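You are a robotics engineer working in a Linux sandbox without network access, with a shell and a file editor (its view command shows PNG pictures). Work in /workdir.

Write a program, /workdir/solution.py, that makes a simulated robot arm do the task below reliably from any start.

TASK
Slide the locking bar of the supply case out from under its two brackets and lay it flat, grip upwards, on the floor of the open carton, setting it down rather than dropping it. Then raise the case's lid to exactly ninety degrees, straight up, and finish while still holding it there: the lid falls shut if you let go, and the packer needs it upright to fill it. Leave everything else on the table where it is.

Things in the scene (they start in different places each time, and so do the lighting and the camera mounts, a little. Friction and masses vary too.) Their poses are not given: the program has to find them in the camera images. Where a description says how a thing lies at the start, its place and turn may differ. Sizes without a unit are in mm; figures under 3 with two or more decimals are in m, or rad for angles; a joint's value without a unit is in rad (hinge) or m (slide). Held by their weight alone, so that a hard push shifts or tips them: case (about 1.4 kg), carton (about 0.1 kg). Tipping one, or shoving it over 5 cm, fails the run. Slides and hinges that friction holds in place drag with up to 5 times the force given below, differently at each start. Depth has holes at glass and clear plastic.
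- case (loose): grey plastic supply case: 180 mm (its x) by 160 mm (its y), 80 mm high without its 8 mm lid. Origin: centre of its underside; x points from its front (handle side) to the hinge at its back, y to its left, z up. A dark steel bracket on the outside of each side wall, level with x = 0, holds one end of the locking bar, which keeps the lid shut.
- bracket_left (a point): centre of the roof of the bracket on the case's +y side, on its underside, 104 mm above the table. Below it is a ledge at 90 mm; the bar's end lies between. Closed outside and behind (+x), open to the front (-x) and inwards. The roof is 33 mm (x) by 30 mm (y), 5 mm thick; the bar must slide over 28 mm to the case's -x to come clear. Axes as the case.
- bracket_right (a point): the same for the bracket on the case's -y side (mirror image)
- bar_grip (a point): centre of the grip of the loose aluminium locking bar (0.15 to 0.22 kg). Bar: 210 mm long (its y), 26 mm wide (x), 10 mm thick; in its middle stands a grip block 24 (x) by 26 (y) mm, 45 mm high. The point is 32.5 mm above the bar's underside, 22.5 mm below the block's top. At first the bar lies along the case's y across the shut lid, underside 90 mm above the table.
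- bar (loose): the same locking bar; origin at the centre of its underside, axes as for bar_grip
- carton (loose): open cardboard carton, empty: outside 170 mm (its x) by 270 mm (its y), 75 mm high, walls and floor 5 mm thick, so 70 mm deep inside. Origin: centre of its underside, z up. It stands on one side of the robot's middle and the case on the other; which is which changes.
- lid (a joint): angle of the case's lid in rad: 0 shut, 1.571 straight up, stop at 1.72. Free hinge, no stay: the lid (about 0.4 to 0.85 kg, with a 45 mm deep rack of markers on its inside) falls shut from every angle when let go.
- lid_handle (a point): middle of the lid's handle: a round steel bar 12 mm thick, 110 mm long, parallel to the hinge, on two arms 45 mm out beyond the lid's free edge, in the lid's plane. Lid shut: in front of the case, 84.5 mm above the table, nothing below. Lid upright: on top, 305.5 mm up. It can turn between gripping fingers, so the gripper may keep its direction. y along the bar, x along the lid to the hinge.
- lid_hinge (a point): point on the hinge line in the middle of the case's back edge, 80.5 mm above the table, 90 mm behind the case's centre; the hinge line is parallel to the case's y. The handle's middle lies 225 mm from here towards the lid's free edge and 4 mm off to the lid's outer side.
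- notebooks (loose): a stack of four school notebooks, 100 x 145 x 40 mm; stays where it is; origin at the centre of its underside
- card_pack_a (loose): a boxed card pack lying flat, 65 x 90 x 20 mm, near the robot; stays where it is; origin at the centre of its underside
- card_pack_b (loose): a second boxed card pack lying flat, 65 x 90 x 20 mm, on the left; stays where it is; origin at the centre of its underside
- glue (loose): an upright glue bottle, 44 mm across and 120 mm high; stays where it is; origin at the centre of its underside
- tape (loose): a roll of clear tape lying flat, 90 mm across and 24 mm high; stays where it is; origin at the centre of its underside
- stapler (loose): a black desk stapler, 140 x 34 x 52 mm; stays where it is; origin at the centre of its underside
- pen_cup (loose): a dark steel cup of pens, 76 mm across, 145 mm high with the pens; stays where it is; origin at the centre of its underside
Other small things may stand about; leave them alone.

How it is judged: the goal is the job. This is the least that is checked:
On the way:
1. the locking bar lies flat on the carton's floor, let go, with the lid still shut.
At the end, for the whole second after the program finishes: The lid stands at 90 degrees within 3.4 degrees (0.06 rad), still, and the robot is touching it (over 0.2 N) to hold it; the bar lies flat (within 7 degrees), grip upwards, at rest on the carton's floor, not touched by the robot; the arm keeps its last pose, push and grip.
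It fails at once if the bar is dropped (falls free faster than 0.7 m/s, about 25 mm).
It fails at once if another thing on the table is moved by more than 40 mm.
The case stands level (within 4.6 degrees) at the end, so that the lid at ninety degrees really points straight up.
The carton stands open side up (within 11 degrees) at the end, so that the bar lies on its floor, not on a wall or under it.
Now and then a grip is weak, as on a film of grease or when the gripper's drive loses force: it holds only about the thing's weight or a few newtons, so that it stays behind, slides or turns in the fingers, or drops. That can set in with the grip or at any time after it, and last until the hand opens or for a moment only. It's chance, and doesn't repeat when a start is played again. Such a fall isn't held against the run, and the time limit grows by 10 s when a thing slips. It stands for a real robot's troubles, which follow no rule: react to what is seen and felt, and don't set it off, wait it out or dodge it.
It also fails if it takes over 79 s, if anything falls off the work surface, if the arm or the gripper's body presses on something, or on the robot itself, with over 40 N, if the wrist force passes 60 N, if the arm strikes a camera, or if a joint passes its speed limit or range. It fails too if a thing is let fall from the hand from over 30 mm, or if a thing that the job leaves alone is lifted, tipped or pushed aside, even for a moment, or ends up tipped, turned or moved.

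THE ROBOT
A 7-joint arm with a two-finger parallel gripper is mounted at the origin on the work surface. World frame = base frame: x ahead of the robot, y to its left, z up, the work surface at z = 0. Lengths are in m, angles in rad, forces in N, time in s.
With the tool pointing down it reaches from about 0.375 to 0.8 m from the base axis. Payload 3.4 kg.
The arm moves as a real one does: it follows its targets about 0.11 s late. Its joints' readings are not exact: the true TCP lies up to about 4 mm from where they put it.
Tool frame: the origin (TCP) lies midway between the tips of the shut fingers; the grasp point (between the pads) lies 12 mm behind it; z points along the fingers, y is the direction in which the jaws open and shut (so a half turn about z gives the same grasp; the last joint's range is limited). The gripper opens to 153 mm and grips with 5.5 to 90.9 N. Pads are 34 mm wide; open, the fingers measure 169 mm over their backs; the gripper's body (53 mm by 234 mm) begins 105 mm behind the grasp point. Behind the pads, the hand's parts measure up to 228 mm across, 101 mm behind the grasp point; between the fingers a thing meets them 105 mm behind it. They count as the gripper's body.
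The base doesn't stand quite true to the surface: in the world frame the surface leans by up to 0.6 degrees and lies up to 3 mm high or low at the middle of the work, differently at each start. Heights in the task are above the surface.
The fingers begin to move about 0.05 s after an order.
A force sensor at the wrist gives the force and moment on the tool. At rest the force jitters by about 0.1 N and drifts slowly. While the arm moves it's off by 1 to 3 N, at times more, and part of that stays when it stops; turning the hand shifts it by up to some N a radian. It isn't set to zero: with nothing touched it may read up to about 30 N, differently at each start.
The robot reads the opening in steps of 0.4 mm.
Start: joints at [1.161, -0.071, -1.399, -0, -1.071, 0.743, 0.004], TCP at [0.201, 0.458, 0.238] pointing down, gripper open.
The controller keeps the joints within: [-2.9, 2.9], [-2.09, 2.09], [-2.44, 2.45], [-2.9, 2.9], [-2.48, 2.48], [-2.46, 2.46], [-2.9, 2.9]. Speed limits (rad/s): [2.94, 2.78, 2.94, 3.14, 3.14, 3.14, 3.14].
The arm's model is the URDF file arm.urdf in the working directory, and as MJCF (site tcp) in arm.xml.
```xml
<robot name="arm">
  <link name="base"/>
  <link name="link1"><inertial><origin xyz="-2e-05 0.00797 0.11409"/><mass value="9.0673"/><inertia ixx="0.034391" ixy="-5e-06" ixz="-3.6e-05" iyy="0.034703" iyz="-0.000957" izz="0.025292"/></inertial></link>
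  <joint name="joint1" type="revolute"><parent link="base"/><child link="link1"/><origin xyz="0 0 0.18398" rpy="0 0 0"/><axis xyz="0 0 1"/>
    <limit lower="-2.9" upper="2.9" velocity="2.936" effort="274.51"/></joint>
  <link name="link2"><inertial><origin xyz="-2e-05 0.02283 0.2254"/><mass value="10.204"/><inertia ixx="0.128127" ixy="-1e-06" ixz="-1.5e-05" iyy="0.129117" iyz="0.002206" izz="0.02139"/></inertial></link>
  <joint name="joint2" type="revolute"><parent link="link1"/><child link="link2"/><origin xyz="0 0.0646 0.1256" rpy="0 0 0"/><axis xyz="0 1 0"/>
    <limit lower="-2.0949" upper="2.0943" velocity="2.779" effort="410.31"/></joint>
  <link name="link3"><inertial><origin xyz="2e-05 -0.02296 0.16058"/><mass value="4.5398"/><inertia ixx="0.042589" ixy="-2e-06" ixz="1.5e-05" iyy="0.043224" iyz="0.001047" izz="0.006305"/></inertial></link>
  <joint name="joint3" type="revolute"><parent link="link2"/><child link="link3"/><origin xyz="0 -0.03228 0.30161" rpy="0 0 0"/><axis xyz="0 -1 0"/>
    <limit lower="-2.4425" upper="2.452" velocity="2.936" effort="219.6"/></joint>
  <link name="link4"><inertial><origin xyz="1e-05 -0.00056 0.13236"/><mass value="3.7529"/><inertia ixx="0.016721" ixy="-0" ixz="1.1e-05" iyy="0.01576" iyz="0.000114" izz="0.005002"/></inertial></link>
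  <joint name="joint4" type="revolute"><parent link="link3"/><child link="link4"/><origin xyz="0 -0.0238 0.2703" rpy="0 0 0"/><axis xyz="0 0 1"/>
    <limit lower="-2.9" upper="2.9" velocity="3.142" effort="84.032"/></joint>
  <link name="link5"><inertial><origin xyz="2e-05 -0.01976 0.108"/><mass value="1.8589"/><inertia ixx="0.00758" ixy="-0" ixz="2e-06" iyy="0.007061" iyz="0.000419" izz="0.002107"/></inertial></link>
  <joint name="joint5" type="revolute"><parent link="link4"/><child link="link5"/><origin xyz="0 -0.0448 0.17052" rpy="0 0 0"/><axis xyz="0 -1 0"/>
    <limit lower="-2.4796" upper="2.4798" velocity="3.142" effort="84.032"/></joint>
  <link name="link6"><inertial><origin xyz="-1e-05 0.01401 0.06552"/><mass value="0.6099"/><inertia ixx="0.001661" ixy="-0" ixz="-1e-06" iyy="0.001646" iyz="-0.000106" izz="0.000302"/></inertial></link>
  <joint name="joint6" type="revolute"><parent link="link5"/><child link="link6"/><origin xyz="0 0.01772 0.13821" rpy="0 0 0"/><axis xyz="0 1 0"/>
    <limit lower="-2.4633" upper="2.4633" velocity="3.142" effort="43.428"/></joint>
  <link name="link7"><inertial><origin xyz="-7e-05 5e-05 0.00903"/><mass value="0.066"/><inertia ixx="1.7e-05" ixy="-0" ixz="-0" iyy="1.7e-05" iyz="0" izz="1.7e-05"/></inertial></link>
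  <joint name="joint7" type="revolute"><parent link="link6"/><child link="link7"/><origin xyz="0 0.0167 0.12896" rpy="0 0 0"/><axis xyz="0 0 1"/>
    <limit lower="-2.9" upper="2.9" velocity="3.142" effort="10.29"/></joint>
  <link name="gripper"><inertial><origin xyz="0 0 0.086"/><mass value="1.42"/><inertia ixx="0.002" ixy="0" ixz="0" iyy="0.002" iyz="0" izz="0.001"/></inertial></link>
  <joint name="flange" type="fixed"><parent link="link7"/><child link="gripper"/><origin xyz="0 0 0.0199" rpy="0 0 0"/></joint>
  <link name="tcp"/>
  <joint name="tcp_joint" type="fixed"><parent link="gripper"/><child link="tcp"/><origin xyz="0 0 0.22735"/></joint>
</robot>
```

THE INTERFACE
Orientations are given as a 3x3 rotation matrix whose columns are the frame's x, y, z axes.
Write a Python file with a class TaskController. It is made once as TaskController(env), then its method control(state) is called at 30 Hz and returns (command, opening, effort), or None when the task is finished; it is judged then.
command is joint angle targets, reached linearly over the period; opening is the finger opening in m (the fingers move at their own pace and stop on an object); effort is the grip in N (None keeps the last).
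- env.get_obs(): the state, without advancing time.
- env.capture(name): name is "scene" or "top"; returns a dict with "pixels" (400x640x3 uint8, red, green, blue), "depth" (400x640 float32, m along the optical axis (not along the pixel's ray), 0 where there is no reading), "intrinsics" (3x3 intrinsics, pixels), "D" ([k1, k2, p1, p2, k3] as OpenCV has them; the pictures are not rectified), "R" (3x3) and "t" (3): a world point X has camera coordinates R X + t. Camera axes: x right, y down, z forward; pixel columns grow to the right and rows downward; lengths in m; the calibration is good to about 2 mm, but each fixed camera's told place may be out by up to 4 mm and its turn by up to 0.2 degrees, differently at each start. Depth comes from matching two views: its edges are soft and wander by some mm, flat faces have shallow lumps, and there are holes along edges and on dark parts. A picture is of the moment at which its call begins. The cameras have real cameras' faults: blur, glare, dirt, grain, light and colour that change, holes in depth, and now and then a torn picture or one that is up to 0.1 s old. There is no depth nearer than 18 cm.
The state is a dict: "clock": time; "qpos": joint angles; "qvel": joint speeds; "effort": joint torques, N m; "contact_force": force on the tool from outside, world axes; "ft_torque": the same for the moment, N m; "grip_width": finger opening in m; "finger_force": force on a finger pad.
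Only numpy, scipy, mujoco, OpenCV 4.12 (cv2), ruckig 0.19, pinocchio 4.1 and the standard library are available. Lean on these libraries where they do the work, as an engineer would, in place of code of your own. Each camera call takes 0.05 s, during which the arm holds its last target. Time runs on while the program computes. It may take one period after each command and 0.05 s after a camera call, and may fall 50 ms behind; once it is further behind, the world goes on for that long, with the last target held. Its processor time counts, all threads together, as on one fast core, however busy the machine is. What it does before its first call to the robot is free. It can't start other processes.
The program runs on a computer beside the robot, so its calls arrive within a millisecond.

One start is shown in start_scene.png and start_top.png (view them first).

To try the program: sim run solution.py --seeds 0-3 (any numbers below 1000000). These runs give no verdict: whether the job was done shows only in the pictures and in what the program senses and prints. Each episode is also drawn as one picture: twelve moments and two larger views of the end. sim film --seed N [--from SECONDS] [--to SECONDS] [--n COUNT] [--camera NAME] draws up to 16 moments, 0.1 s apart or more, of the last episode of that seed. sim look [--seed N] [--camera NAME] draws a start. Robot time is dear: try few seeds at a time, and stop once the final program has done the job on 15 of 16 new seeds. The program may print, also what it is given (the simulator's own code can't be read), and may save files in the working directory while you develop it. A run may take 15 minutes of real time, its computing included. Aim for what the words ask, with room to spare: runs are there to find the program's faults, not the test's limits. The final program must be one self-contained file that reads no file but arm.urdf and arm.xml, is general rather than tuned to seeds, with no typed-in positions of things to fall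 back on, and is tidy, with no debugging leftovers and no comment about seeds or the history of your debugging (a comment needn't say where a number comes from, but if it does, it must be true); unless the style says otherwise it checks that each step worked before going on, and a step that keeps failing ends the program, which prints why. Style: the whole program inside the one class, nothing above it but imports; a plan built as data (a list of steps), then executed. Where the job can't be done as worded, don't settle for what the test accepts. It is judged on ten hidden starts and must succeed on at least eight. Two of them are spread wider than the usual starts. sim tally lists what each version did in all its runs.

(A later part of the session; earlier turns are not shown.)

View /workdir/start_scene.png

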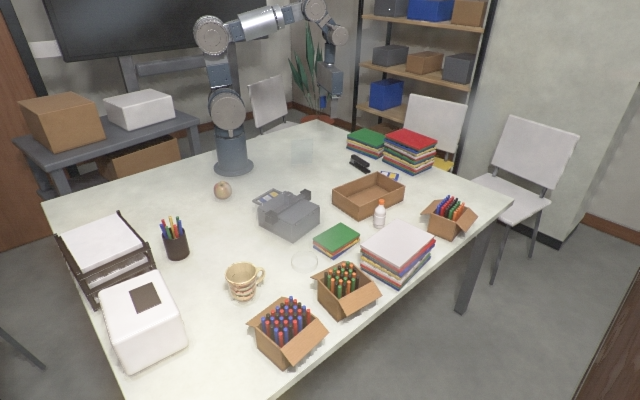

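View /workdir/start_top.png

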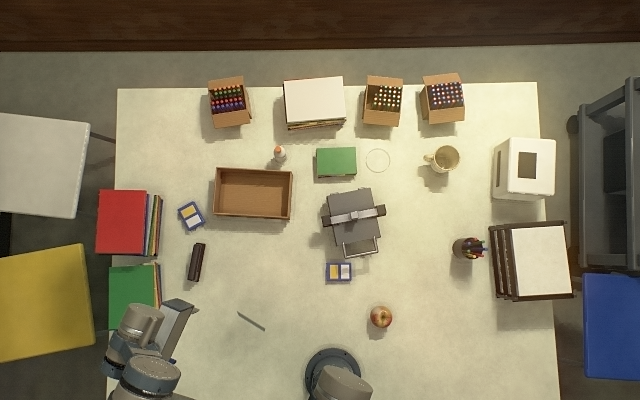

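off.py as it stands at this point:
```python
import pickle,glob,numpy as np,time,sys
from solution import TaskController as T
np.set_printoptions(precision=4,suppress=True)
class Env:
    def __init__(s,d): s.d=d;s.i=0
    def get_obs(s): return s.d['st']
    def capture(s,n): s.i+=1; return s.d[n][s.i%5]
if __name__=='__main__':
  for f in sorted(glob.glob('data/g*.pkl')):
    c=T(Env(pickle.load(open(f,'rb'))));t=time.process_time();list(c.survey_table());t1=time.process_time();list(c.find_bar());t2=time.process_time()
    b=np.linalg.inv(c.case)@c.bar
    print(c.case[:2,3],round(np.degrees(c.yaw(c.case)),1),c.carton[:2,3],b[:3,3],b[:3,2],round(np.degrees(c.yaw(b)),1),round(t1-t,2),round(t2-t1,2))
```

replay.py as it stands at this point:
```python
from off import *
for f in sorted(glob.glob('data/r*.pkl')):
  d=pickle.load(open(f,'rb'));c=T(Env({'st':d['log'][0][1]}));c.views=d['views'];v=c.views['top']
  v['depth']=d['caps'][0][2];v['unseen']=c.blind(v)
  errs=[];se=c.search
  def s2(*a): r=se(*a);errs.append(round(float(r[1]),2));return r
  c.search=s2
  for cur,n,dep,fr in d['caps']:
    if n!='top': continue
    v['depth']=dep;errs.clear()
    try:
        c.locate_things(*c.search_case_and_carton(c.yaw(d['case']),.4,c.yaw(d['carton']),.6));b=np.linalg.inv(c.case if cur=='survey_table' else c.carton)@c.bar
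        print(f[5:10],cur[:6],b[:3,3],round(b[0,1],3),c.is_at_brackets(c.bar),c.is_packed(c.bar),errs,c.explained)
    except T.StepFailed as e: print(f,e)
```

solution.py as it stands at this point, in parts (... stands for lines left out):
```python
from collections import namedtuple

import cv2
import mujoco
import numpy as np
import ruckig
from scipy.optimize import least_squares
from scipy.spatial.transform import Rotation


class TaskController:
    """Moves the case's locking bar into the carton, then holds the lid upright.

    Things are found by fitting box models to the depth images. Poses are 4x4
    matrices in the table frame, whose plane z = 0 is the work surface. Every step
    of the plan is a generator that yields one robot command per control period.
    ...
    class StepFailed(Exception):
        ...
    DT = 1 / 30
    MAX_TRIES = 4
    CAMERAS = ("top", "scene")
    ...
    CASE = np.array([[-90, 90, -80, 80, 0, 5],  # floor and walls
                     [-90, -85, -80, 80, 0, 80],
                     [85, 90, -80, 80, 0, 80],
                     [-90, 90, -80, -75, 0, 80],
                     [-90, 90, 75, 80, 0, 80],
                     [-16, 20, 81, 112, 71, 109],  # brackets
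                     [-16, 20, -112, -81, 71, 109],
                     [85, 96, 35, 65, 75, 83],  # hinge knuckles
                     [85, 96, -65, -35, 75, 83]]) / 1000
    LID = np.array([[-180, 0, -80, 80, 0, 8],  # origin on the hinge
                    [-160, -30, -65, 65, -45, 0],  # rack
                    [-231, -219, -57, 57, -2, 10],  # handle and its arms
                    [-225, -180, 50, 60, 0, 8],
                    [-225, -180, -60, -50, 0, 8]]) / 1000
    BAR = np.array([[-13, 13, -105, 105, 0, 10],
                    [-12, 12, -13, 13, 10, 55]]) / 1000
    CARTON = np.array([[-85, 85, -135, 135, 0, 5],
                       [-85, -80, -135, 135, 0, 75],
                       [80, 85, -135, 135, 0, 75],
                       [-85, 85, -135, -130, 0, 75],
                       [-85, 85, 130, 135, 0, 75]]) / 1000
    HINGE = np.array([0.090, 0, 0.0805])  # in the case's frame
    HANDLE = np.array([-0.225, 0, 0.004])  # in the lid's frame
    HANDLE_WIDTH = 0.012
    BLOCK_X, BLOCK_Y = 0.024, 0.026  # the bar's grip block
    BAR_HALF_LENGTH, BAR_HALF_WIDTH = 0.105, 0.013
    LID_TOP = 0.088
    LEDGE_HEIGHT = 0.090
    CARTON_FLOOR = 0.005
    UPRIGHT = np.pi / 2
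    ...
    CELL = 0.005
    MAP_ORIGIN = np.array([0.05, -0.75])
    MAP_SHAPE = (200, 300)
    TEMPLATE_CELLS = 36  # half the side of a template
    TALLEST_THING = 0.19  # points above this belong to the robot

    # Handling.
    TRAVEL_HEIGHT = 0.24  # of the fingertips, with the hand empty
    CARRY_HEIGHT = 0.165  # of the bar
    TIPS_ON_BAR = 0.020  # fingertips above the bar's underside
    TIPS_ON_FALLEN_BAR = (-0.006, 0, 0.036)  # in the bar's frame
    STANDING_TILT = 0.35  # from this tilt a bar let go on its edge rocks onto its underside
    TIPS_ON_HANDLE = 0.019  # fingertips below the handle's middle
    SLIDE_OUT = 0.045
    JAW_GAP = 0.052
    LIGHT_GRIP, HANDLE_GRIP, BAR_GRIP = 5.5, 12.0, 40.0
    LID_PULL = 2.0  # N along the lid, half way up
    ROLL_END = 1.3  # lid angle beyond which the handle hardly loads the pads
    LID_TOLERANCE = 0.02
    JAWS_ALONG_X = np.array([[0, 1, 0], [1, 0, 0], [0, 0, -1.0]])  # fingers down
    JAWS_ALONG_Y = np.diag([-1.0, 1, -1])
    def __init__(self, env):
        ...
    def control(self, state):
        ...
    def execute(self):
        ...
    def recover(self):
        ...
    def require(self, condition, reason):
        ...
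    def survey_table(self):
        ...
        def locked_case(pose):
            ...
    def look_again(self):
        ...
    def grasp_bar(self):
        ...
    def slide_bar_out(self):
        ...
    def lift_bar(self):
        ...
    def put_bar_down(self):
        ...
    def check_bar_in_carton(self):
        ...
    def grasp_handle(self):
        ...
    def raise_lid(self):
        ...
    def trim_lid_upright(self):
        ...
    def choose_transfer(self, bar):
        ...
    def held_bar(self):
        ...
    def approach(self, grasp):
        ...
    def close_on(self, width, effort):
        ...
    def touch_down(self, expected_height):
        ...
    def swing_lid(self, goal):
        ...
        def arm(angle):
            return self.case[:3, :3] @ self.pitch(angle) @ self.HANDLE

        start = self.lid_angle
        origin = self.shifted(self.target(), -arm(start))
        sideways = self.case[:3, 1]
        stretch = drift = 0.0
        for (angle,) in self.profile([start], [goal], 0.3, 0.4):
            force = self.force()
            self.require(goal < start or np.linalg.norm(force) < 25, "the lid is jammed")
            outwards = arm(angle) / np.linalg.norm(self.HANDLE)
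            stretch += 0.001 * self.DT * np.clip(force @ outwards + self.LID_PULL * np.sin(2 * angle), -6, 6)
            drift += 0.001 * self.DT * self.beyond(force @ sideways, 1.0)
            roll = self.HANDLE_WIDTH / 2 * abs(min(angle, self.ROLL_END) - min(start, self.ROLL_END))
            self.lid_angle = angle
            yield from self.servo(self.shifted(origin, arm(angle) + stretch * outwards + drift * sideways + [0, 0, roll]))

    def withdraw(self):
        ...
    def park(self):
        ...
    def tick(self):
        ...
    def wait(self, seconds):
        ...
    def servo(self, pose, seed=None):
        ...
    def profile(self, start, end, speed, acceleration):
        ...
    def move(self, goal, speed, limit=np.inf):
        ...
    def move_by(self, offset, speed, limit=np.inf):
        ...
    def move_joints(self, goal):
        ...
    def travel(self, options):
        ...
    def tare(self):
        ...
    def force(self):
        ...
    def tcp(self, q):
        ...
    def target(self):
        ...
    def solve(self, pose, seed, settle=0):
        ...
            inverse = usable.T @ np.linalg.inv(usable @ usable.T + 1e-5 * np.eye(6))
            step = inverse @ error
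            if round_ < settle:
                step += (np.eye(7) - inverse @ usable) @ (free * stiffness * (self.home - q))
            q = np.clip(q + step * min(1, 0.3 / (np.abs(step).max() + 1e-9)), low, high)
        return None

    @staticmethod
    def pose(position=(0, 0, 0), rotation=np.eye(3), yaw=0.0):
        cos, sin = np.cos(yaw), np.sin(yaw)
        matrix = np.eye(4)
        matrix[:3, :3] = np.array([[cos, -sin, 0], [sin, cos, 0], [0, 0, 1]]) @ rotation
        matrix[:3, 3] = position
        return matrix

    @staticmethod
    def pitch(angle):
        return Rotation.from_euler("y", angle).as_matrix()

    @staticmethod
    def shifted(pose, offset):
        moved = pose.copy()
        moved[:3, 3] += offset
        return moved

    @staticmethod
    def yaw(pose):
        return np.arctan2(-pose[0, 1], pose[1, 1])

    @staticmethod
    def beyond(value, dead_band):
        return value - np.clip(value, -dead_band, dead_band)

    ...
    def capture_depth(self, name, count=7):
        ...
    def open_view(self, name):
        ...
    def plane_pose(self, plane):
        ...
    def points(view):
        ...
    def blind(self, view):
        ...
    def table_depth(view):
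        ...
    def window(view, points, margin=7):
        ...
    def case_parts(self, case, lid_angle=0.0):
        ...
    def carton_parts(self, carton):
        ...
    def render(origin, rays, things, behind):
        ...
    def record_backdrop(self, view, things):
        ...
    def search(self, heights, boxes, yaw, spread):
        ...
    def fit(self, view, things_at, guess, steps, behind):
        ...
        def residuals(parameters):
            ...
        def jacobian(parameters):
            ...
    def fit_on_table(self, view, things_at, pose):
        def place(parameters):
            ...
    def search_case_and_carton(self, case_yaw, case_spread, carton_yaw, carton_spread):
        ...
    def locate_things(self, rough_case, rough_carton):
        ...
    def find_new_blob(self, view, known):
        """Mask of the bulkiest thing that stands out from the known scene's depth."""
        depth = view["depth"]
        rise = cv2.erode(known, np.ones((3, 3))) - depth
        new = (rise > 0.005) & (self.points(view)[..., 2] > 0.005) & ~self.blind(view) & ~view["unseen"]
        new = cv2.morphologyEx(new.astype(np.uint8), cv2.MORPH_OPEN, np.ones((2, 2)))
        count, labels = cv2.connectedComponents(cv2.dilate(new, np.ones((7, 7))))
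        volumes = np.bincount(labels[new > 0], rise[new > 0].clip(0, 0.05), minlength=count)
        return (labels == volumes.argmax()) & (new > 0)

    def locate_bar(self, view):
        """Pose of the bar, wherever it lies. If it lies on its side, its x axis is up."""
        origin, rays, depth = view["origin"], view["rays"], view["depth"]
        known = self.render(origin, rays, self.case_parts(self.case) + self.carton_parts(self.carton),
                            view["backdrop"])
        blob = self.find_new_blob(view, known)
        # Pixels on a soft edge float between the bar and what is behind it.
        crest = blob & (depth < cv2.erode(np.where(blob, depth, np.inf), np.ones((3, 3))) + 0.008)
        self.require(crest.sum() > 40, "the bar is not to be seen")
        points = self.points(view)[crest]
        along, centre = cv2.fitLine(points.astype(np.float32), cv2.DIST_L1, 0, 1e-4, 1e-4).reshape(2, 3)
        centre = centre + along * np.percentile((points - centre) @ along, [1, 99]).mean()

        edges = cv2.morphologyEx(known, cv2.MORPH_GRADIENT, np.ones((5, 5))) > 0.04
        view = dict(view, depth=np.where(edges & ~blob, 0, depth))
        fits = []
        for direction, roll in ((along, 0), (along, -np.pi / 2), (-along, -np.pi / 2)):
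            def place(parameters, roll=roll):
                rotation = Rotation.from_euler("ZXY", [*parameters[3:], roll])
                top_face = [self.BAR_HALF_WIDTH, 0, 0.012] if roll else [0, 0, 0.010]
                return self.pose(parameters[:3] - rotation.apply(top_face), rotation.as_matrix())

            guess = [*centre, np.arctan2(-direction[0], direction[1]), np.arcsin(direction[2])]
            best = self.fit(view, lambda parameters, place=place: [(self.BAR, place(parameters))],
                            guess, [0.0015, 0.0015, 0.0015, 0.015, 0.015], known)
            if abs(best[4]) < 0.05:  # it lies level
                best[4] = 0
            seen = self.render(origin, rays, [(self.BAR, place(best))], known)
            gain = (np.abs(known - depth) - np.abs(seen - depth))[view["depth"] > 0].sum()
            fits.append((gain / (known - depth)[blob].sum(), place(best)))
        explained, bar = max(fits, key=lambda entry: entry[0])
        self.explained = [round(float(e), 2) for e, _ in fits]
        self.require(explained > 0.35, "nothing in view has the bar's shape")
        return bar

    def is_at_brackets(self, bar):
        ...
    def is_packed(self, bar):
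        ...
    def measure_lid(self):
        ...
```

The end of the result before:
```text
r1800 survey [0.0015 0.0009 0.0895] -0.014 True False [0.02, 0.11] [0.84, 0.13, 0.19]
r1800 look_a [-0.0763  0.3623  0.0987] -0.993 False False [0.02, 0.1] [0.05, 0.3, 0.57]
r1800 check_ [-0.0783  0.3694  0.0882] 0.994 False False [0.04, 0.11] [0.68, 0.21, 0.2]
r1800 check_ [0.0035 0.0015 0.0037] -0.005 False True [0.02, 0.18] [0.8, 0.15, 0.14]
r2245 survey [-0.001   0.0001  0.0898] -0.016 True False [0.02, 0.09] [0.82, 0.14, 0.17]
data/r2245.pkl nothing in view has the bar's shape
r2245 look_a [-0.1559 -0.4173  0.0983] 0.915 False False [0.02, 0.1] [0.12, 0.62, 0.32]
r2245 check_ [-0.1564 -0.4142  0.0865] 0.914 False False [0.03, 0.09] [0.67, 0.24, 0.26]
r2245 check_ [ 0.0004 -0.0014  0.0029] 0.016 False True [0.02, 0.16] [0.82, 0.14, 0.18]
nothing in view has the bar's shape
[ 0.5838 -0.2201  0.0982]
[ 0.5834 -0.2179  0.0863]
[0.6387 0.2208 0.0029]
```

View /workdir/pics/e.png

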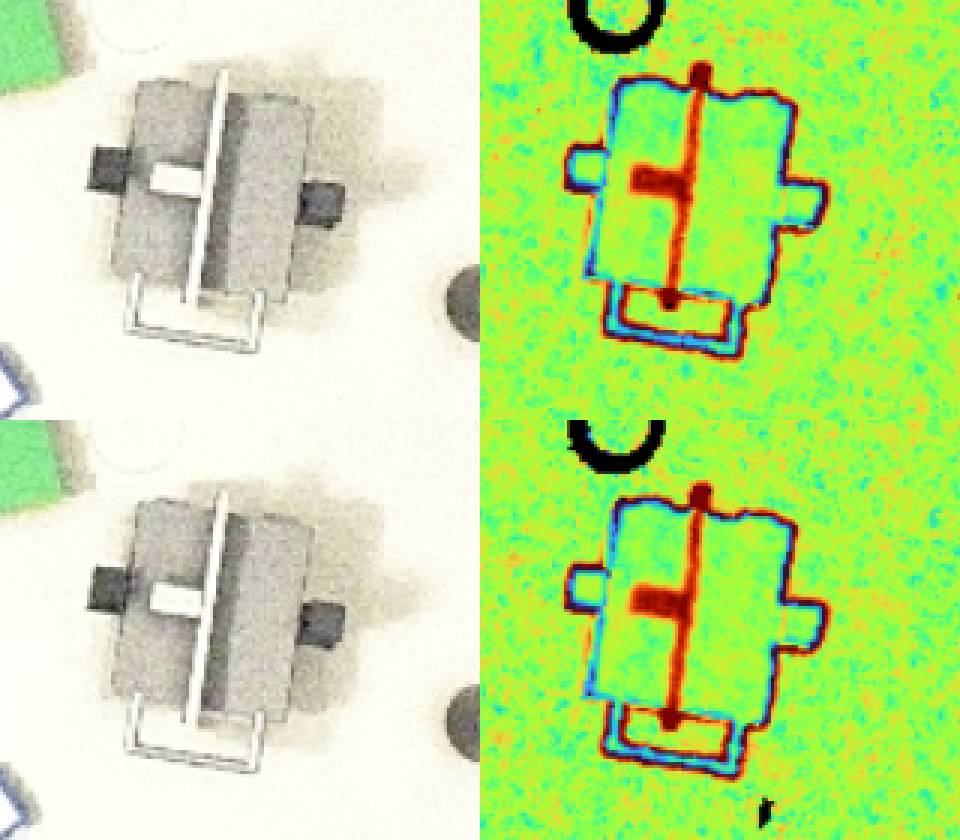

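```bash
cd /workdir; cat > d3.py <<'E'
from off import *
d=pickle.load(open('data/r2245.pkl','rb'));c=T(Env({'st':d['log'][0][1]}));c.views=d['views'];c.case=d['case'];c.carton=d['carton'];v=c.views['top']
f=c.fit
def g(v,t,gs,*a): r=f(v,t,gs,*a);print(np.array(gs),r);return r
c.fit=g
for k in (2,3):
    v['depth']=d['caps'][k][2]
    try:c.locate_bar(v)
    except T.StepFailed as e: print(e)
    print(c.explained)
E
python3 d3.py
```

```text
[ 0.5124 -0.0896  0.7903  0.565   1.3749] [ 0.5725 -0.1853 -0.0451  0.5821  1.5605]
[ 0.5124 -0.0896  0.7903  0.565   1.3749] [ 0.5743 -0.181  -0.2672  2.9942  1.6432]
[ 0.5124 -0.0896  0.7903 -2.5766 -1.3749] [ 0.5863 -0.2231 -0.0261 -1.5544 -1.0801]
nothing in view has the bar's shape
[0.0, 0.0, 0.0]
[ 0.5838 -0.2124  0.1086 -1.7501 -0.0103] [ 0.5857 -0.2113  0.0926 -1.7495 -0.0144]
[ 0.5838 -0.2124  0.1086 -1.7501 -0.0103] [ 0.5859 -0.2083  0.1112 -1.7501 -0.0067]
[ 0.5838 -0.2124  0.1086  1.3915  0.0103] [ 0.5842 -0.2228  0.106   1.3911  0.0095]
[0.09, 0.61, 0.31]
```

```bash
cd /workdir; python3 - <<'E'
s=open('solution.py').read()
def rep(a,b):
    global s
    assert s.count(a)==1,a
    s=s.replace(a,b)
rep('''        points = self.points(view)[crest]
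        along, centre = cv2.fitLine(points.astype(np.float32), cv2.DIST_L1, 0, 1e-4, 1e-4).reshape(2, 3)
        centre = centre + along * np.percentile((points - centre) @ along, [1, 99]).mean()
''','''        centre, along = self.long_axis(self.points(view)[crest])
''')
rep('''    def locate_bar(self''','''    @staticmethod
    def long_axis(points):
        """Middle and direction of an elongated cloud, little swayed by stray heights."""
        flat = points[:, :2]
        axes = np.linalg.svd(flat - flat.mean(axis=0), full_matrices=False)[2]
        along, across = axes @ flat.T
        middle = np.percentile(along, [1, 99]).mean()
        stride = len(points) // 300 + 1
        slope, height, _, _ = theilslopes(points[::stride, 2], along[::stride] - middle, method="joint")
        direction = np.append(axes[0], slope)
        return np.append([middle, np.median(across)] @ axes, height), direction / np.linalg.norm(direction)

    def locate_bar(self''')
rep("import Rotation\n","import Rotation\nfrom scipy.stats import theilslopes\n")
open('solution.py','w').write(s)
E
export OPENBLAS_NUM_THREADS=1; python3 replay.py > rp.txt & python3 syn.py; wait; grep -vE "survey.*True False|check_.*False True" rp.txt; wc -l rp.txt
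```

```text
table 0 nothing in view has the bar's shape [-0.01, 0.15, 0.15]
1 88 [0.64 0.65 0.66 0.67 0.69 0.69 0.7  0.7 ]
r1562 look_a [-0.0024  0.0049  0.0038] 0.016 False True [0.02, 0.18] [0.79, 0.16, 0.13]
r1800 look_a [-0.076   0.3627  0.0988] -0.994 False False [0.02, 0.1] [0.06, 0.3, 0.58]
r1800 check_ [-0.0782  0.37    0.0876] -0.994 False False [0.04, 0.11] [0.69, 0.25, 0.19]
r1801 look_a [-0.1116  0.1684  0.0141] -0.974 False False [0.02, 0.11] [0.8, 0.2, 0.19]
r2242 look_a [-0.0435 -0.0069  0.0028] -0.024 False True [0.02, 0.15] [0.79, 0.18, 0.22]
data/r2245.pkl nothing in view has the bar's shape
r2245 look_a [-0.1557 -0.4173  0.0982] 0.915 False False [0.02, 0.1] [0.11, 0.62, 0.31]
r2245 check_ [-0.1563 -0.4143  0.0862] -0.914 False False [0.03, 0.09] [0.67, 0.24, 0.23]
r2312 look_a [ 0.1467 -0.5547  0.0871] 0.464 False False [0.04, 0.11] [0.71, 0.23, 0.22]
r2312 look_a [ 0.1455 -0.5527  0.087 ] 0.462 False False [0.04, 0.11] [0.66, 0.2, 0.22]
r2312 look_a [ 0.1462 -0.5531  0.0874] 0.465 False False [0.04, 0.11] [0.77, 0.26, 0.26]
r2312 look_a [-0.0024 -0.004   0.0025] 0.002 False True [0.02, 0.17] [0.78, 0.13, 0.11]
r2312 look_a [-0.0028 -0.0045  0.0029] 0.018 False True [0.02, 0.18] [0.78, 0.12, 0.1]
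r2313 look_a [ 0.1456 -0.5509  0.0872] 0.463 False False [0.04, 0.11] [0.78, 0.25, 0.26]
r2600 look_a [-0.0104  0.2985  0.0005] 0.023 False False [0.02, 0.1] [0.87, 0.13, 0.18]
r3055 look_a [0.0128 0.0012 0.0046] 0.031 False True [0.02, 0.18] [0.76, 0.15, 0.2]
55 rp.txt
```

```bash
cd /workdir; python3 - <<'E'
s=open('solution.py').read()
def rep(a,b):
    global s
    assert s.count(a)==1,a
    s=s.replace(a,b)
rep('''        new = cv2.morphologyEx(new.astype(np.uint8), cv2.MORPH_OPEN, np.ones((2, 2)))
        count, labels = cv2.connectedComponents(cv2.dilate(new, np.ones((7, 7))))
        volumes = np.bincount(labels[new > 0], rise[new > 0].clip(0, 0.05), minlength=count)
        return (labels == volumes.argmax()) & (new > 0)
''','''        new = binary_opening(new, np.ones((2, 2)))
        count, labels = cv2.connectedComponents(cv2.dilate(new.astype(np.uint8), np.ones((7, 7))))
        volumes = np.bincount(labels[new], rise[new].clip(0, 0.05), minlength=count)
        return (labels == volumes.argmax()) & new
''')
rep("from scipy.optimize","from scipy.ndimage import binary_opening\nfrom scipy.optimize")
open('solution.py','w').write(s)
E
export OPENBLAS_NUM_THREADS=1; python3 replay.py > rp.txt & python3 syn.py; wait; grep -vE "survey.*True False|check_.*False True" rp.txt | grep -E "2245|pkl"; grep 2242 rp.txt
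sed -i '/self.explained = /d' solution.py; sed -n 120,260p solution.py; awk 'length>120' solution.py
```

```text
table 0 nothing in view has the bar's shape [-0.04, 0.13, 0.15]
1 88 [0.6  0.63 0.64 0.64 0.65 0.66 0.66 0.66]
r2245 look_a [-0.1547 -0.4169  0.0975] 0.914 False False [0.02, 0.1] [0.08, 0.38, 0.69]
r2245 look_a [-0.1558 -0.4173  0.0984] 0.914 False False [0.02, 0.1] [0.09, 0.33, 0.68]
r2245 check_ [-0.1564 -0.4144  0.0864] -0.915 False False [0.03, 0.09] [0.73, 0.28, 0.25]
r2242 survey [-0.001   0.0001  0.0897] -0.015 True False [0.02, 0.09] [0.79, 0.13, 0.16]
r2242 look_a [-0.0435 -0.007   0.0028] -0.026 False True [0.02, 0.15] [0.72, 0.16, 0.2]
r2242 check_ [-0.0428 -0.0065  0.0028] -0.007 False True [0.01, 0.14] [0.72, 0.16, 0.18]

    def control(self, state):
        self.state = state
        return next(self.commands, None)

    def execute(self):
        actions = [step.action for step in self.plan]
        failures = [0] * len(self.plan)
        index = 0
        while index < len(self.plan):
            step = self.plan[index]
            try:
                if step.needed():
                    yield from step.action()
                index += 1
            except self.StepFailed as reason:
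                failures[index] += 1
                print(f"{self.state['clock']:.1f} s, {step.action.__name__}: {reason}")
                if failures[index] == self.MAX_TRIES:
                    print(f"Giving up: {step.action.__name__} failed {self.MAX_TRIES} times.")
                    return
                try:
                    yield from self.recover()
                except self.StepFailed as obstacle:
                    print(f"Giving up: cannot back out, {obstacle}.")
                    return
                index = actions.index(step.retry_from)
        print(f"Done after {self.state['clock']:.1f} s, lid at {np.degrees(self.lid_angle):.1f} degrees.")

    def recover(self):
        """Puts down whatever is still in the hand and moves clear."""
        try:
            if self.held_width and self.transfer:
                yield from self.tare()
                yield from self.touch_down(self.target()[2, 3] - self.held_bar()[2, 3])
            elif self.held_width:
                yield from self.swing_lid(0)
        except self.StepFailed:
            if self.held_width:
                raise
        yield from self.withdraw()

    def require(self, condition, reason):
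        if not condition:
            raise self.StepFailed(reason)

    # ------------------------------------------------------------------ steps

    def survey_table(self):
        yield from self.tick()
        self.views = {name: self.open_view(name) for name in self.CAMERAS}
        self.table = self.plane_pose(np.mean([view["plane"] for view in self.views.values()], axis=0))
        case, carton = self.search_case_and_carton(0, np.pi, 0, np.pi / 2)

        def locked_case(pose):
            return self.case_parts(pose) + [(self.BAR, self.shifted(pose, [0, 0, self.LEDGE_HEIGHT]))]

        # The cameras' mounts err independently: shift both onto their mean.
        centres = []
        for view in self.views.values():
            seen_case = self.fit_on_table(view, locked_case, case)
            seen_carton = self.fit_on_table(view, self.carton_parts, carton)
            centres.append((seen_case[:3, 3] + seen_carton[:3, 3]) / 2)
            self.record_backdrop(view, locked_case(seen_case) + self.carton_parts(seen_carton))
        for view, centre in zip(self.views.values(), centres):
            view["origin"] += np.mean(centres, axis=0) - centre
        self.locate_things(case, carton)

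    def look_again(self):
        self.bar = None
        yield from self.park()
        self.views["top"]["depth"], _ = self.capture_depth("top")
        self.locate_things(*self.search_case_and_carton(self.yaw(self.case), 0.4, self.yaw(self.carton), 0.6))

    def grasp_bar(self):
        bar, self.bar = self.bar, None
        if self.is_at_brackets(bar):
            bar = self.case @ self.pose([*(np.linalg.inv(self.case) @ bar)[:2, 3], self.LEDGE_HEIGHT])
        transfer = self.choose_transfer(bar)
        hand = yield from self.approach(bar @ transfer.hand)
        yield from self.close_on(transfer.width, self.BAR_GRIP)
        self.transfer = transfer._replace(hand=np.linalg.inv(bar) @ hand)

    def slide_bar_out(self):
        x = (np.linalg.inv(self.case) @ self.held_bar())[0, 3]
        yield from self.move_by([0, 0, 0.0015], 0.02, limit=15)  # off the ledges, clear of the roofs
        yield from self.move_by(self.case[:3, 0] * (-self.SLIDE_OUT - x), 0.05, limit=15)
        yield from self.wait(0.15)

    def lift_bar(self):
        yield from self.move_by([0, 0, 0.025], 0.04, limit=10)
        bar = self.held_bar()
        lower_end = bar[2, 3] - abs(bar[2, 1]) * self.BAR_HALF_LENGTH
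        yield from self.move_by([0, 0, self.CARRY_HEIGHT - lower_end], 0.15, limit=15)

    def put_bar_down(self):
        hands = [goal @ self.transfer.hand for goal in self.transfer.goals]
        chosen = yield from self.travel([self.shifted(hand, [0, 0, self.CARRY_HEIGHT]) for hand in hands])
        floor = hands[chosen][2, 3]
        yield from self.tare()
        # The last stretch is felt out: the bar may have slid down in the fingers.
        yield from self.move(self.shifted(hands[chosen], [0, 0, 0.040]), 0.12, limit=8)
        yield from self.tare()
        yield from self.touch_down(floor)
        # A light grip lets a bar that hangs askew settle flat.
        self.effort = self.LIGHT_GRIP
        yield from self.wait(0.2)
        yield from self.touch_down(floor)
        yield from self.withdraw()

    def check_bar_in_carton(self):
        yield from self.look_again()
        self.require(self.is_packed(self.bar), "the bar does not lie grip upwards on the carton's floor")

    def grasp_handle(self):
        tips = self.HINGE + self.HANDLE - [0, 0, self.TIPS_ON_HANDLE]
        yield from self.approach(self.case @ self.pose(tips, self.JAWS_ALONG_X))
        yield from self.close_on(self.HANDLE_WIDTH, self.HANDLE_GRIP)
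        self.lid_angle = 0.0
        self.hand_on_shut_lid = self.tcp(self.state["qpos"])

    def raise_lid(self):
        yield from self.swing_lid(self.UPRIGHT)

    def trim_lid_upright(self):
        """Measures the lid's angle and corrects it, since the case may have slid."""
        for _ in range(self.MAX_TRIES):
            yield from self.wait(0.3)
            self.lid_angle = self.measure_lid()
            yield from self.wait(0.1)
            if abs(self.lid_angle - self.UPRIGHT) < self.LID_TOLERANCE:
                return
            yield from self.swing_lid(self.UPRIGHT)
        raise self.StepFailed("the lid does not settle upright")

    # --------------------------------------------------------------- handling

    def choose_transfer(self, bar):
        """How to take the bar as it lies, and where to put it.

        The carton leaves no room to stand up a bar that fell on its side. That is
            yield from self.servo(self.shifted(origin, arm(angle) + stretch * outwards + drift * sideways + [0, 0, roll]))
```

```bash
cd /workdir; python3 - <<'E'
s=open('solution.py').read()
def rep(a,b):
    global s
    assert s.count(a)==1,a
    s=s.replace(a,b)
rep('''            self.lid_angle = angle
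            yield from self.servo(self.shifted(origin, arm(angle) + stretch * outwards + drift * sideways + [0, 0, roll]))
''','''            give = stretch * outwards + drift * sideways + [0, 0, roll]
            self.lid_angle = angle
            yield from self.servo(self.shifted(origin, arm(angle) + give))
''')
rep("CARRY_HEIGHT = 0.165  # of the bar","CARRY_HEIGHT = 0.165  # of the bar, above the table or the place it goes to")
open('solution.py','w').write(s)
E
for s in $(seq 20 49); do sim look --seed $s --camera top; done > looks.txt; head -3 looks.txt; python3 - <<'E'
import cv2,re,numpy as np
fs=re.findall(r'/\S+png',open('/workdir/looks.txt').read());T=[]
for i,f in enumerate(fs):
    im=cv2.resize(cv2.imread(f),(640,400))[130:310,160:500].copy();cv2.putText(im,str(20+i),(5,20),0,.7,(0,0,255),2);T.append(im)
cv2.imwrite('/workdir/pics/e.png',np.vstack([np.hstack(T[i:i+5]) for i in range(0,len(T)//5*5,5)]))
E
```

View /workdir/pics/e.png

```text
picture: /workdir/pics/look_2.png
picture: /workdir/pics/look_3.png
picture: /workdir/pics/look_4.png
```

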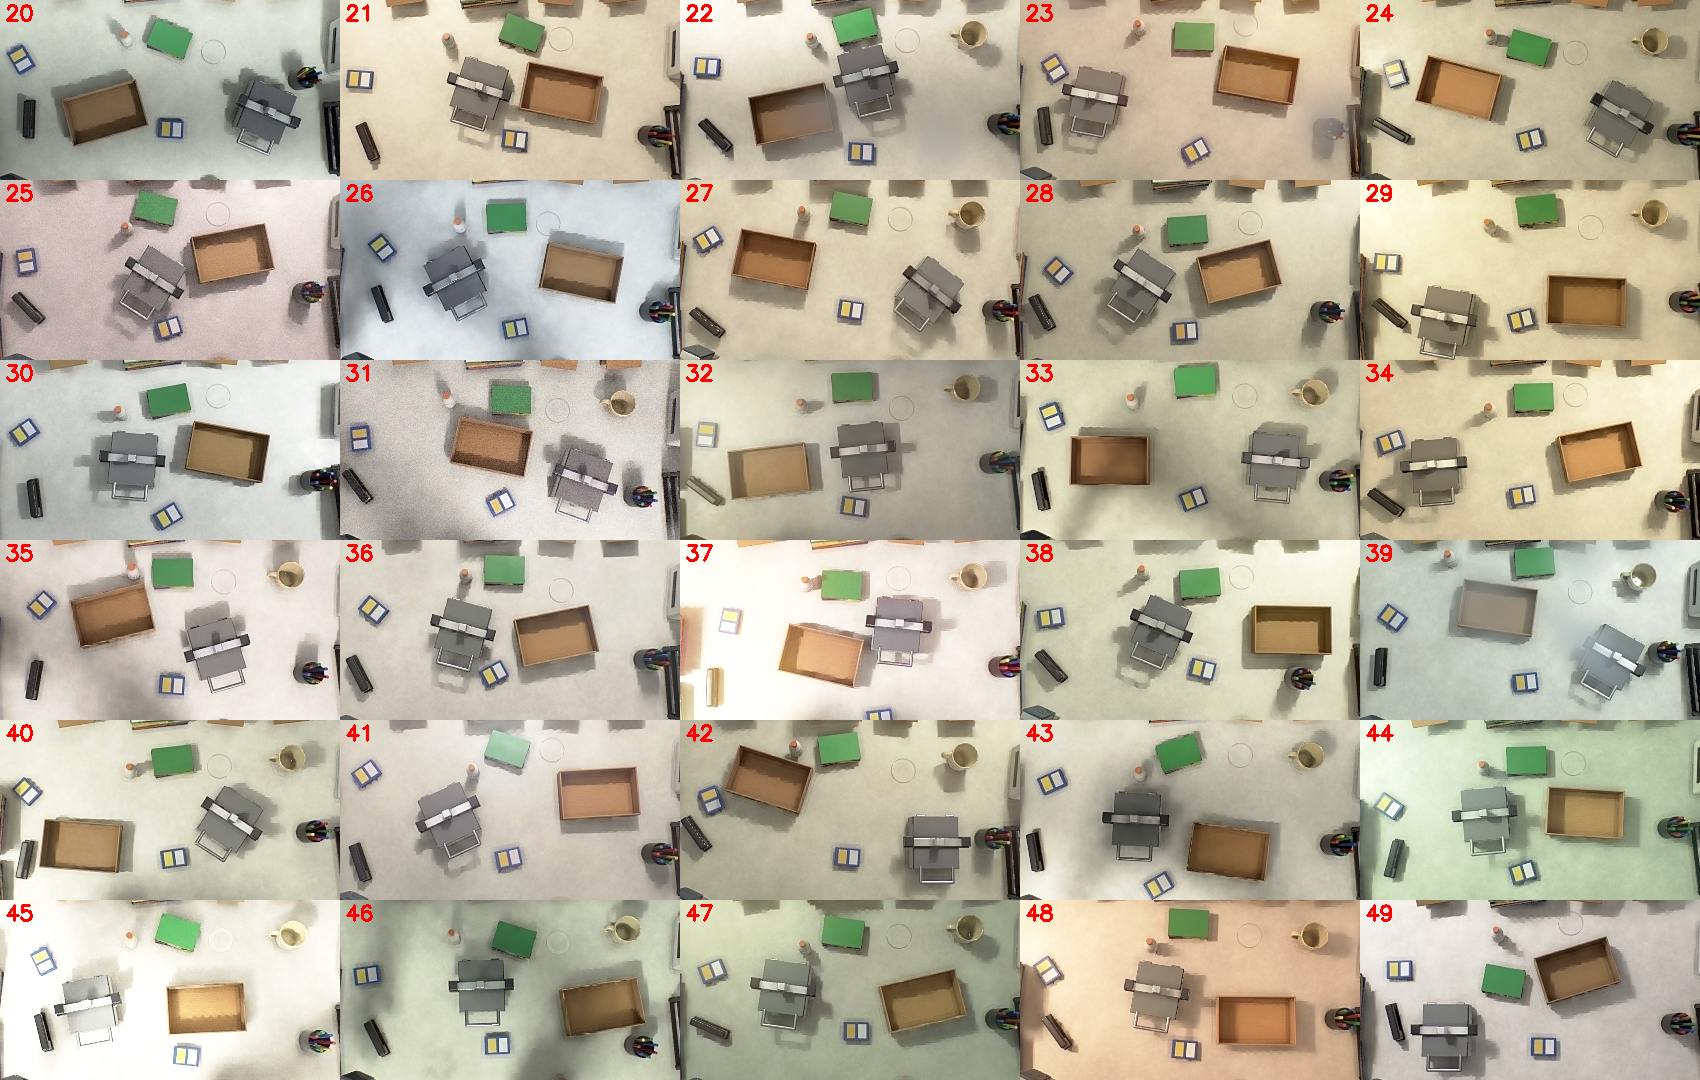

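```bash
cd /workdir; unset OPENBLAS_NUM_THREADS; cat solution.py tail.py > dev.py; sim run dev.py --seeds 20,26,37 | grep -v drawn; (cat dev.py; printf '\nTaskController.LID_PULL=-3.0\n') > devi.py; sim run devi.py --seeds 41
```

```text
seed 20: ran (36.09 s, 1.56 s of it while the program computed)
  peaks (forces smoothed over 0.04 s; joint_speed as a share of its limit): {'wrist_N': 11.78, 'joint_speed': 0.48}
  printed:
    bar in carton frame [-0.0038 -0.0037  0.0054] ez [0. 0. 1.] ey [ 0.0045 -1.      0.    ]
    lid slide,seen [0.0018 1.5519] felt 1.5587 hand z 0.296 w 0.01176
    Done after 34.8 s, lid at 89.1 degrees.
    survey_table@0.0 grasp_bar@2.0 slide_bar_out@8.2 lift_bar@9.9 put_bar_down@11.7 check_bar_in_carton@19.4 grasp_handle@22.1 raise_lid@27.9 trim_lid_upright@34.0
    tag 3557 case [ 0.4902 -0.3557] -0.39 carton [0.4882 0.2086] 0.27
seed 26: ran (36.23 s, 1.32 s of it while the program computed)
  peaks (forces smoothed over 0.04 s; joint_speed as a share of its limit): {'wrist_N': 9.47, 'joint_speed': 0.49}
  printed:
    bar in carton frame [-0.0052 -0.0021  0.0053] ez [0. 0. 1.] ey [0.016  0.9999 0.    ]
    lid slide,seen [-0.0027  1.5861] felt 1.5824 hand z 0.2859 w 0.010976
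    Done after 34.9 s, lid at 90.8 degrees.
    survey_table@0.0 grasp_bar@1.7 slide_bar_out@7.7 lift_bar@9.4 put_bar_down@11.2 check_bar_in_carton@18.8 grasp_handle@21.4 raise_lid@28.0 trim_lid_upright@34.2
    tag 2002 case [0.538  0.2002] 0.48 carton [ 0.5665 -0.2517] -0.2
seed 37: ran (37.07 s, 1.38 s of it while the program computed)
  peaks (forces smoothed over 0.04 s; joint_speed as a share of its limit): {'wrist_N': 12.18, 'joint_speed': 0.48}
  printed:
    bar in carton frame [-0.0003 -0.0034  0.0055] ez [0. 0. 1.] ey [0.0102 0.9999 0.    ]
    lid slide,seen [-0.0057  1.6152] felt 1.5948 hand z 0.2838 w 0.010976
    lid slide,seen [-0.0034  1.5696] felt 1.5515 hand z 0.2839 w 0.010976
    Done after 35.8 s, lid at 89.4 degrees.
    survey_table@0.0 grasp_bar@1.8 slide_bar_out@7.7 lift_bar@9.6 put_bar_down@11.3 check_bar_in_carton@18.9 grasp_handle@21.3 raise_lid@27.3 trim_lid_upright@33.5
    tag 1475 case [ 0.6044 -0.1475] -0.12 carton [0.5038 0.1216] -0.25
3 run
seed 41: ran (36.48 s, 1.48 s of it while the program computed)
  peaks (forces smoothed over 0.04 s; joint_speed as a share of its limit): {'wrist_N': 8.93, 'joint_speed': 0.49}
  printed:
    bar in carton frame [-0.0055  0.0029  0.0045] ez [0. 0. 1.] ey [-0.002 -1.     0.   ]
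    lid slide,seen [0.0034 1.5564] felt 1.5561 hand z 0.2951 w 0.01176
    Done after 35.2 s, lid at 89.2 degrees.
    survey_table@0.0 grasp_bar@1.9 slide_bar_out@7.9 lift_bar@9.7 put_bar_down@11.4 check_bar_in_carton@19.0 grasp_handle@21.7 raise_lid@28.3 trim_lid_upright@34.4
    tag 2088 case [0.5438 0.2088] 0.43 carton [ 0.6225 -0.3136] 0.06
seed 41 drawn, picture: /workdir/pics/film_39_41.png
1 run
```

```bash
cd /workdir; sim run solution.py --seeds 100-107 | tee f1.txt | grep -v -e printed: -e drawn
```

```text
seed 100: ran (36.27 s, 1.53 s of it while the program computed)
  peaks (forces smoothed over 0.04 s; joint_speed as a share of its limit): {'wrist_N': 4.54, 'joint_speed': 0.49}
    Done after 35.0 s, lid at 90.1 degrees.
seed 101: ran (36.52 s, 1.52 s of it while the program computed)
  peaks (forces smoothed over 0.04 s; joint_speed as a share of its limit): {'wrist_N': 7.67, 'joint_speed': 0.48}
    Done after 35.2 s, lid at 90.7 degrees.
seed 102: ran (36.13 s, 1.49 s of it while the program computed)
  peaks (forces smoothed over 0.04 s; joint_speed as a share of its limit): {'wrist_N': 6.54, 'joint_speed': 0.49}
    Done after 34.8 s, lid at 90.1 degrees.
seed 103: ran (37.21 s, 1.54 s of it while the program computed)
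  peaks (forces smoothed over 0.04 s; joint_speed as a share of its limit): {'wrist_N': 9.93, 'joint_speed': 0.48}
    Done after 35.9 s, lid at 89.9 degrees.
seed 104: ran (36.13 s, 1.29 s of it while the program computed)
  peaks (forces smoothed over 0.04 s; joint_speed as a share of its limit): {'wrist_N': 8.22, 'joint_speed': 0.49}
    Done after 34.8 s, lid at 90.0 degrees.
seed 105: ran (34.97 s, 1.6 s of it while the program computed)
  peaks (forces smoothed over 0.04 s; joint_speed as a share of its limit): {'wrist_N': 16.1, 'joint_speed': 0.48}
    Done after 33.7 s, lid at 89.9 degrees.
seed 106: ran (36.59 s, 1.26 s of it while the program computed)
  peaks (forces smoothed over 0.04 s; joint_speed as a share of its limit): {'wrist_N': 5.73, 'joint_speed': 0.48}
    Done after 35.3 s, lid at 89.9 degrees.
seed 107: ran (36.27 s, 1.4 s of it while the program computed)
  peaks (forces smoothed over 0.04 s; joint_speed as a share of its limit): {'wrist_N': 6.23, 'joint_speed': 0.49}
    Done after 35.0 s, lid at 90.3 degrees.
8 run
```

```bash
cd /workdir; sim run solution.py --seeds 108-115 | tee f2.txt | grep -v -e printed: -e drawn; python3 - <<'E'
import cv2,re,numpy as np
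fs=re.findall(r'/\S+png',open('f1.txt').read()+open('f2.txt').read());print(len(fs))
T=[]
for f in fs:
    im=cv2.imread(f)[675:];t=np.hstack([im[110:350,140:480],im[100:340,730:1030]]);cv2.putText(t,f[-7:-4],(5,20),0,.7,(0,0,255),2);T.append(t)
T+=[T[0]*0]*(-len(T)%3)
cv2.imwrite('pics/e.png',np.vstack([np.hstack(T[i:i+3]) for i in range(0,len(T),3)]))
E
sim tally
```

View /workdir/pics/e.png

```text
seed 108: ran (36.55 s, 1.28 s of it while the program computed)
  peaks (forces smoothed over 0.04 s; joint_speed as a share of its limit): {'wrist_N': 11.23, 'joint_speed': 0.48}
    Done after 35.2 s, lid at 89.4 degrees.
seed 109: ran (37.34 s, 1.91 s of it while the program computed)
  peaks (forces smoothed over 0.04 s; joint_speed as a share of its limit): {'wrist_N': 8.91, 'joint_speed': 0.48}
    Done after 36.0 s, lid at 90.3 degrees.
seed 110: ran (36.83 s, 1.66 s of it while the program computed)
  peaks (forces smoothed over 0.04 s; joint_speed as a share of its limit): {'wrist_N': 7.77, 'joint_speed': 0.49}
    Done after 35.5 s, lid at 90.4 degrees.
seed 111: ran (37.39 s, 1.52 s of it while the program computed)
  peaks (forces smoothed over 0.04 s; joint_speed as a share of its limit): {'wrist_N': 8.45, 'joint_speed': 0.49}
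    Done after 36.1 s, lid at 90.0 degrees.
seed 112: ran (35.98 s, 1.45 s of it while the program computed)
  peaks (forces smoothed over 0.04 s; joint_speed as a share of its limit): {'wrist_N': 9.36, 'joint_speed': 0.48}
    Done after 34.7 s, lid at 89.9 degrees.
seed 113: ran (35.55 s, 1.25 s of it while the program computed)
  peaks (forces smoothed over 0.04 s; joint_speed as a share of its limit): {'wrist_N': 10.75, 'joint_speed': 0.48}
    Done after 34.2 s, lid at 89.6 degrees.
seed 114: ran (36.63 s, 1.27 s of it while the program computed)
  peaks (forces smoothed over 0.04 s; joint_speed as a share of its limit): {'wrist_N': 11.15, 'joint_speed': 0.48}
    Done after 35.3 s, lid at 89.9 degrees.
seed 115: ran (36.63 s, 1.36 s of it while the program computed)
  peaks (forces smoothed over 0.04 s; joint_speed as a share of its limit): {'wrist_N': 8.09, 'joint_speed': 0.49}
    Done after 35.3 s, lid at 90.5 degrees.
8 run
16
version 1, grab.py: 12 runs, on seeds 0-11; peak wrist force 0 N, highest fall 0 mm, largest shift of a thing to be left alone 0 mm
version 2, dev.py: 1 runs, on seeds 0; peak wrist force 9 N, highest fall 0 mm, largest shift of a thing to be left alone 0 mm
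version 3, dev.py: 3 runs, on seeds 0-2; peak wrist force 9 N, highest fall 0 mm, largest shift of a thing to be left alone 0 mm
version 4, dev.py: 8 runs, on seeds 3-10; peak wrist force 10 N, highest fall 0 mm, largest shift of a thing to be left alone 0 mm
version 5, devi.py: 4 runs, on seeds 3-5,7; peak wrist force 8 N, highest fall 74 mm, largest shift of a thing to be left alone 0 mm
version 6, devi.py: 3 runs, on seeds 5-6,8; peak wrist force 9 N, highest fall 32 mm, largest shift of a thing to be left alone 0 mm
version 7, devi.py: 2 runs, on seeds 8-9; peak wrist force 14 N, highest fall 53 mm, largest shift of a thing to be left alone 2 mm
version 8, devi.py: 2 runs, on seeds 8-9; peak wrist force 7 N, highest fall 6 mm, largest shift of a thing to be left alone 0 mm
version 9, dev.py: 3 runs, on seeds 20,26,37; peak wrist force 12 N, highest fall 0 mm, largest shift of a thing to be left alone 0 mm
version 10, devi.py: 1 runs, on seeds 41; peak wrist force 9 N, highest fall 0 mm, largest shift of a thing to be left alone 0 mm
version 11, solution.py as it stands: 16 runs, on seeds 100-115; peak wrist force 16 N, highest fall 0 mm, largest shift of a thing to be left alone 0 mm
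```

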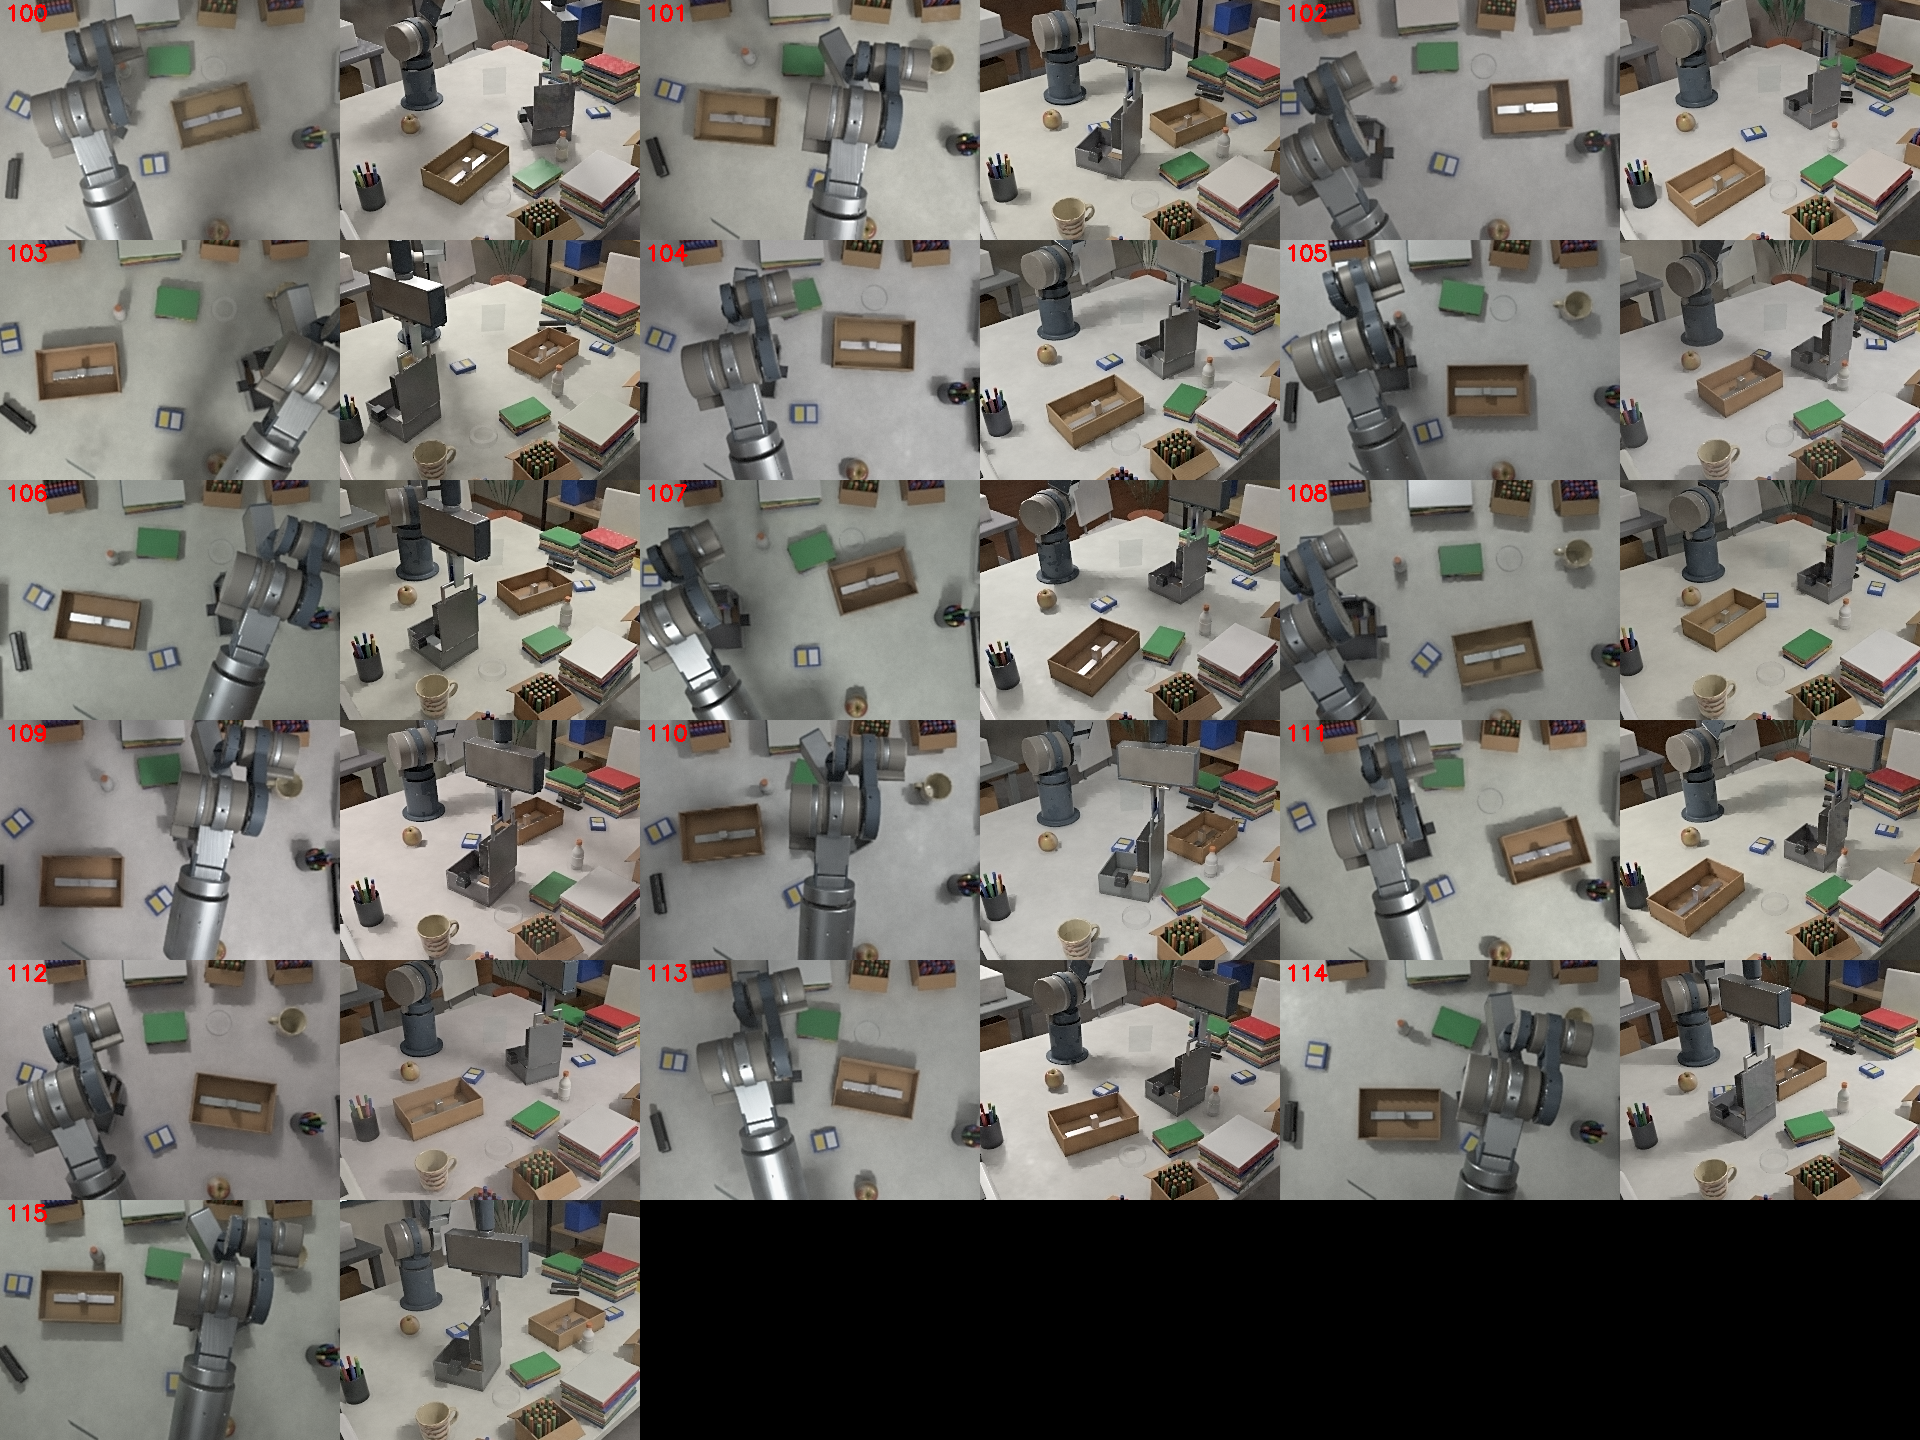

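```bash
cd /workdir; grep -n -i -E "print\(|seed [0-9]|debug|pickle|open\(" solution.py; sed -n 1,14p solution.py; wc -l solution.py; mkdir -p scratch; for f in *.py *.txt; do [ $f != solution.py ] && mv $f scratch/; done; mv data scratch/; ls
```

```text
137:                print(f"{self.state['clock']:.1f} s, {step.action.__name__}: {reason}")
139:                    print(f"Giving up: {step.action.__name__} failed {self.MAX_TRIES} times.")
144:                    print(f"Giving up: cannot back out, {obstacle}.")
147:        print(f"Done after {self.state['clock']:.1f} s, lid at {np.degrees(self.lid_angle):.1f} degrees.")
from collections import namedtuple

import cv2
import mujoco
import numpy as np
import ruckig
from scipy.ndimage import binary_opening
from scipy.optimize import least_squares
from scipy.spatial.transform import Rotation
from scipy.stats import theilslopes


class TaskController:
    """Moves the case's locking bar into the carton, then holds the lid upright.
758 solution.py
arm.urdf
arm.xml
pics
scratch
solution.py
start_scene.png
start_top.png
```

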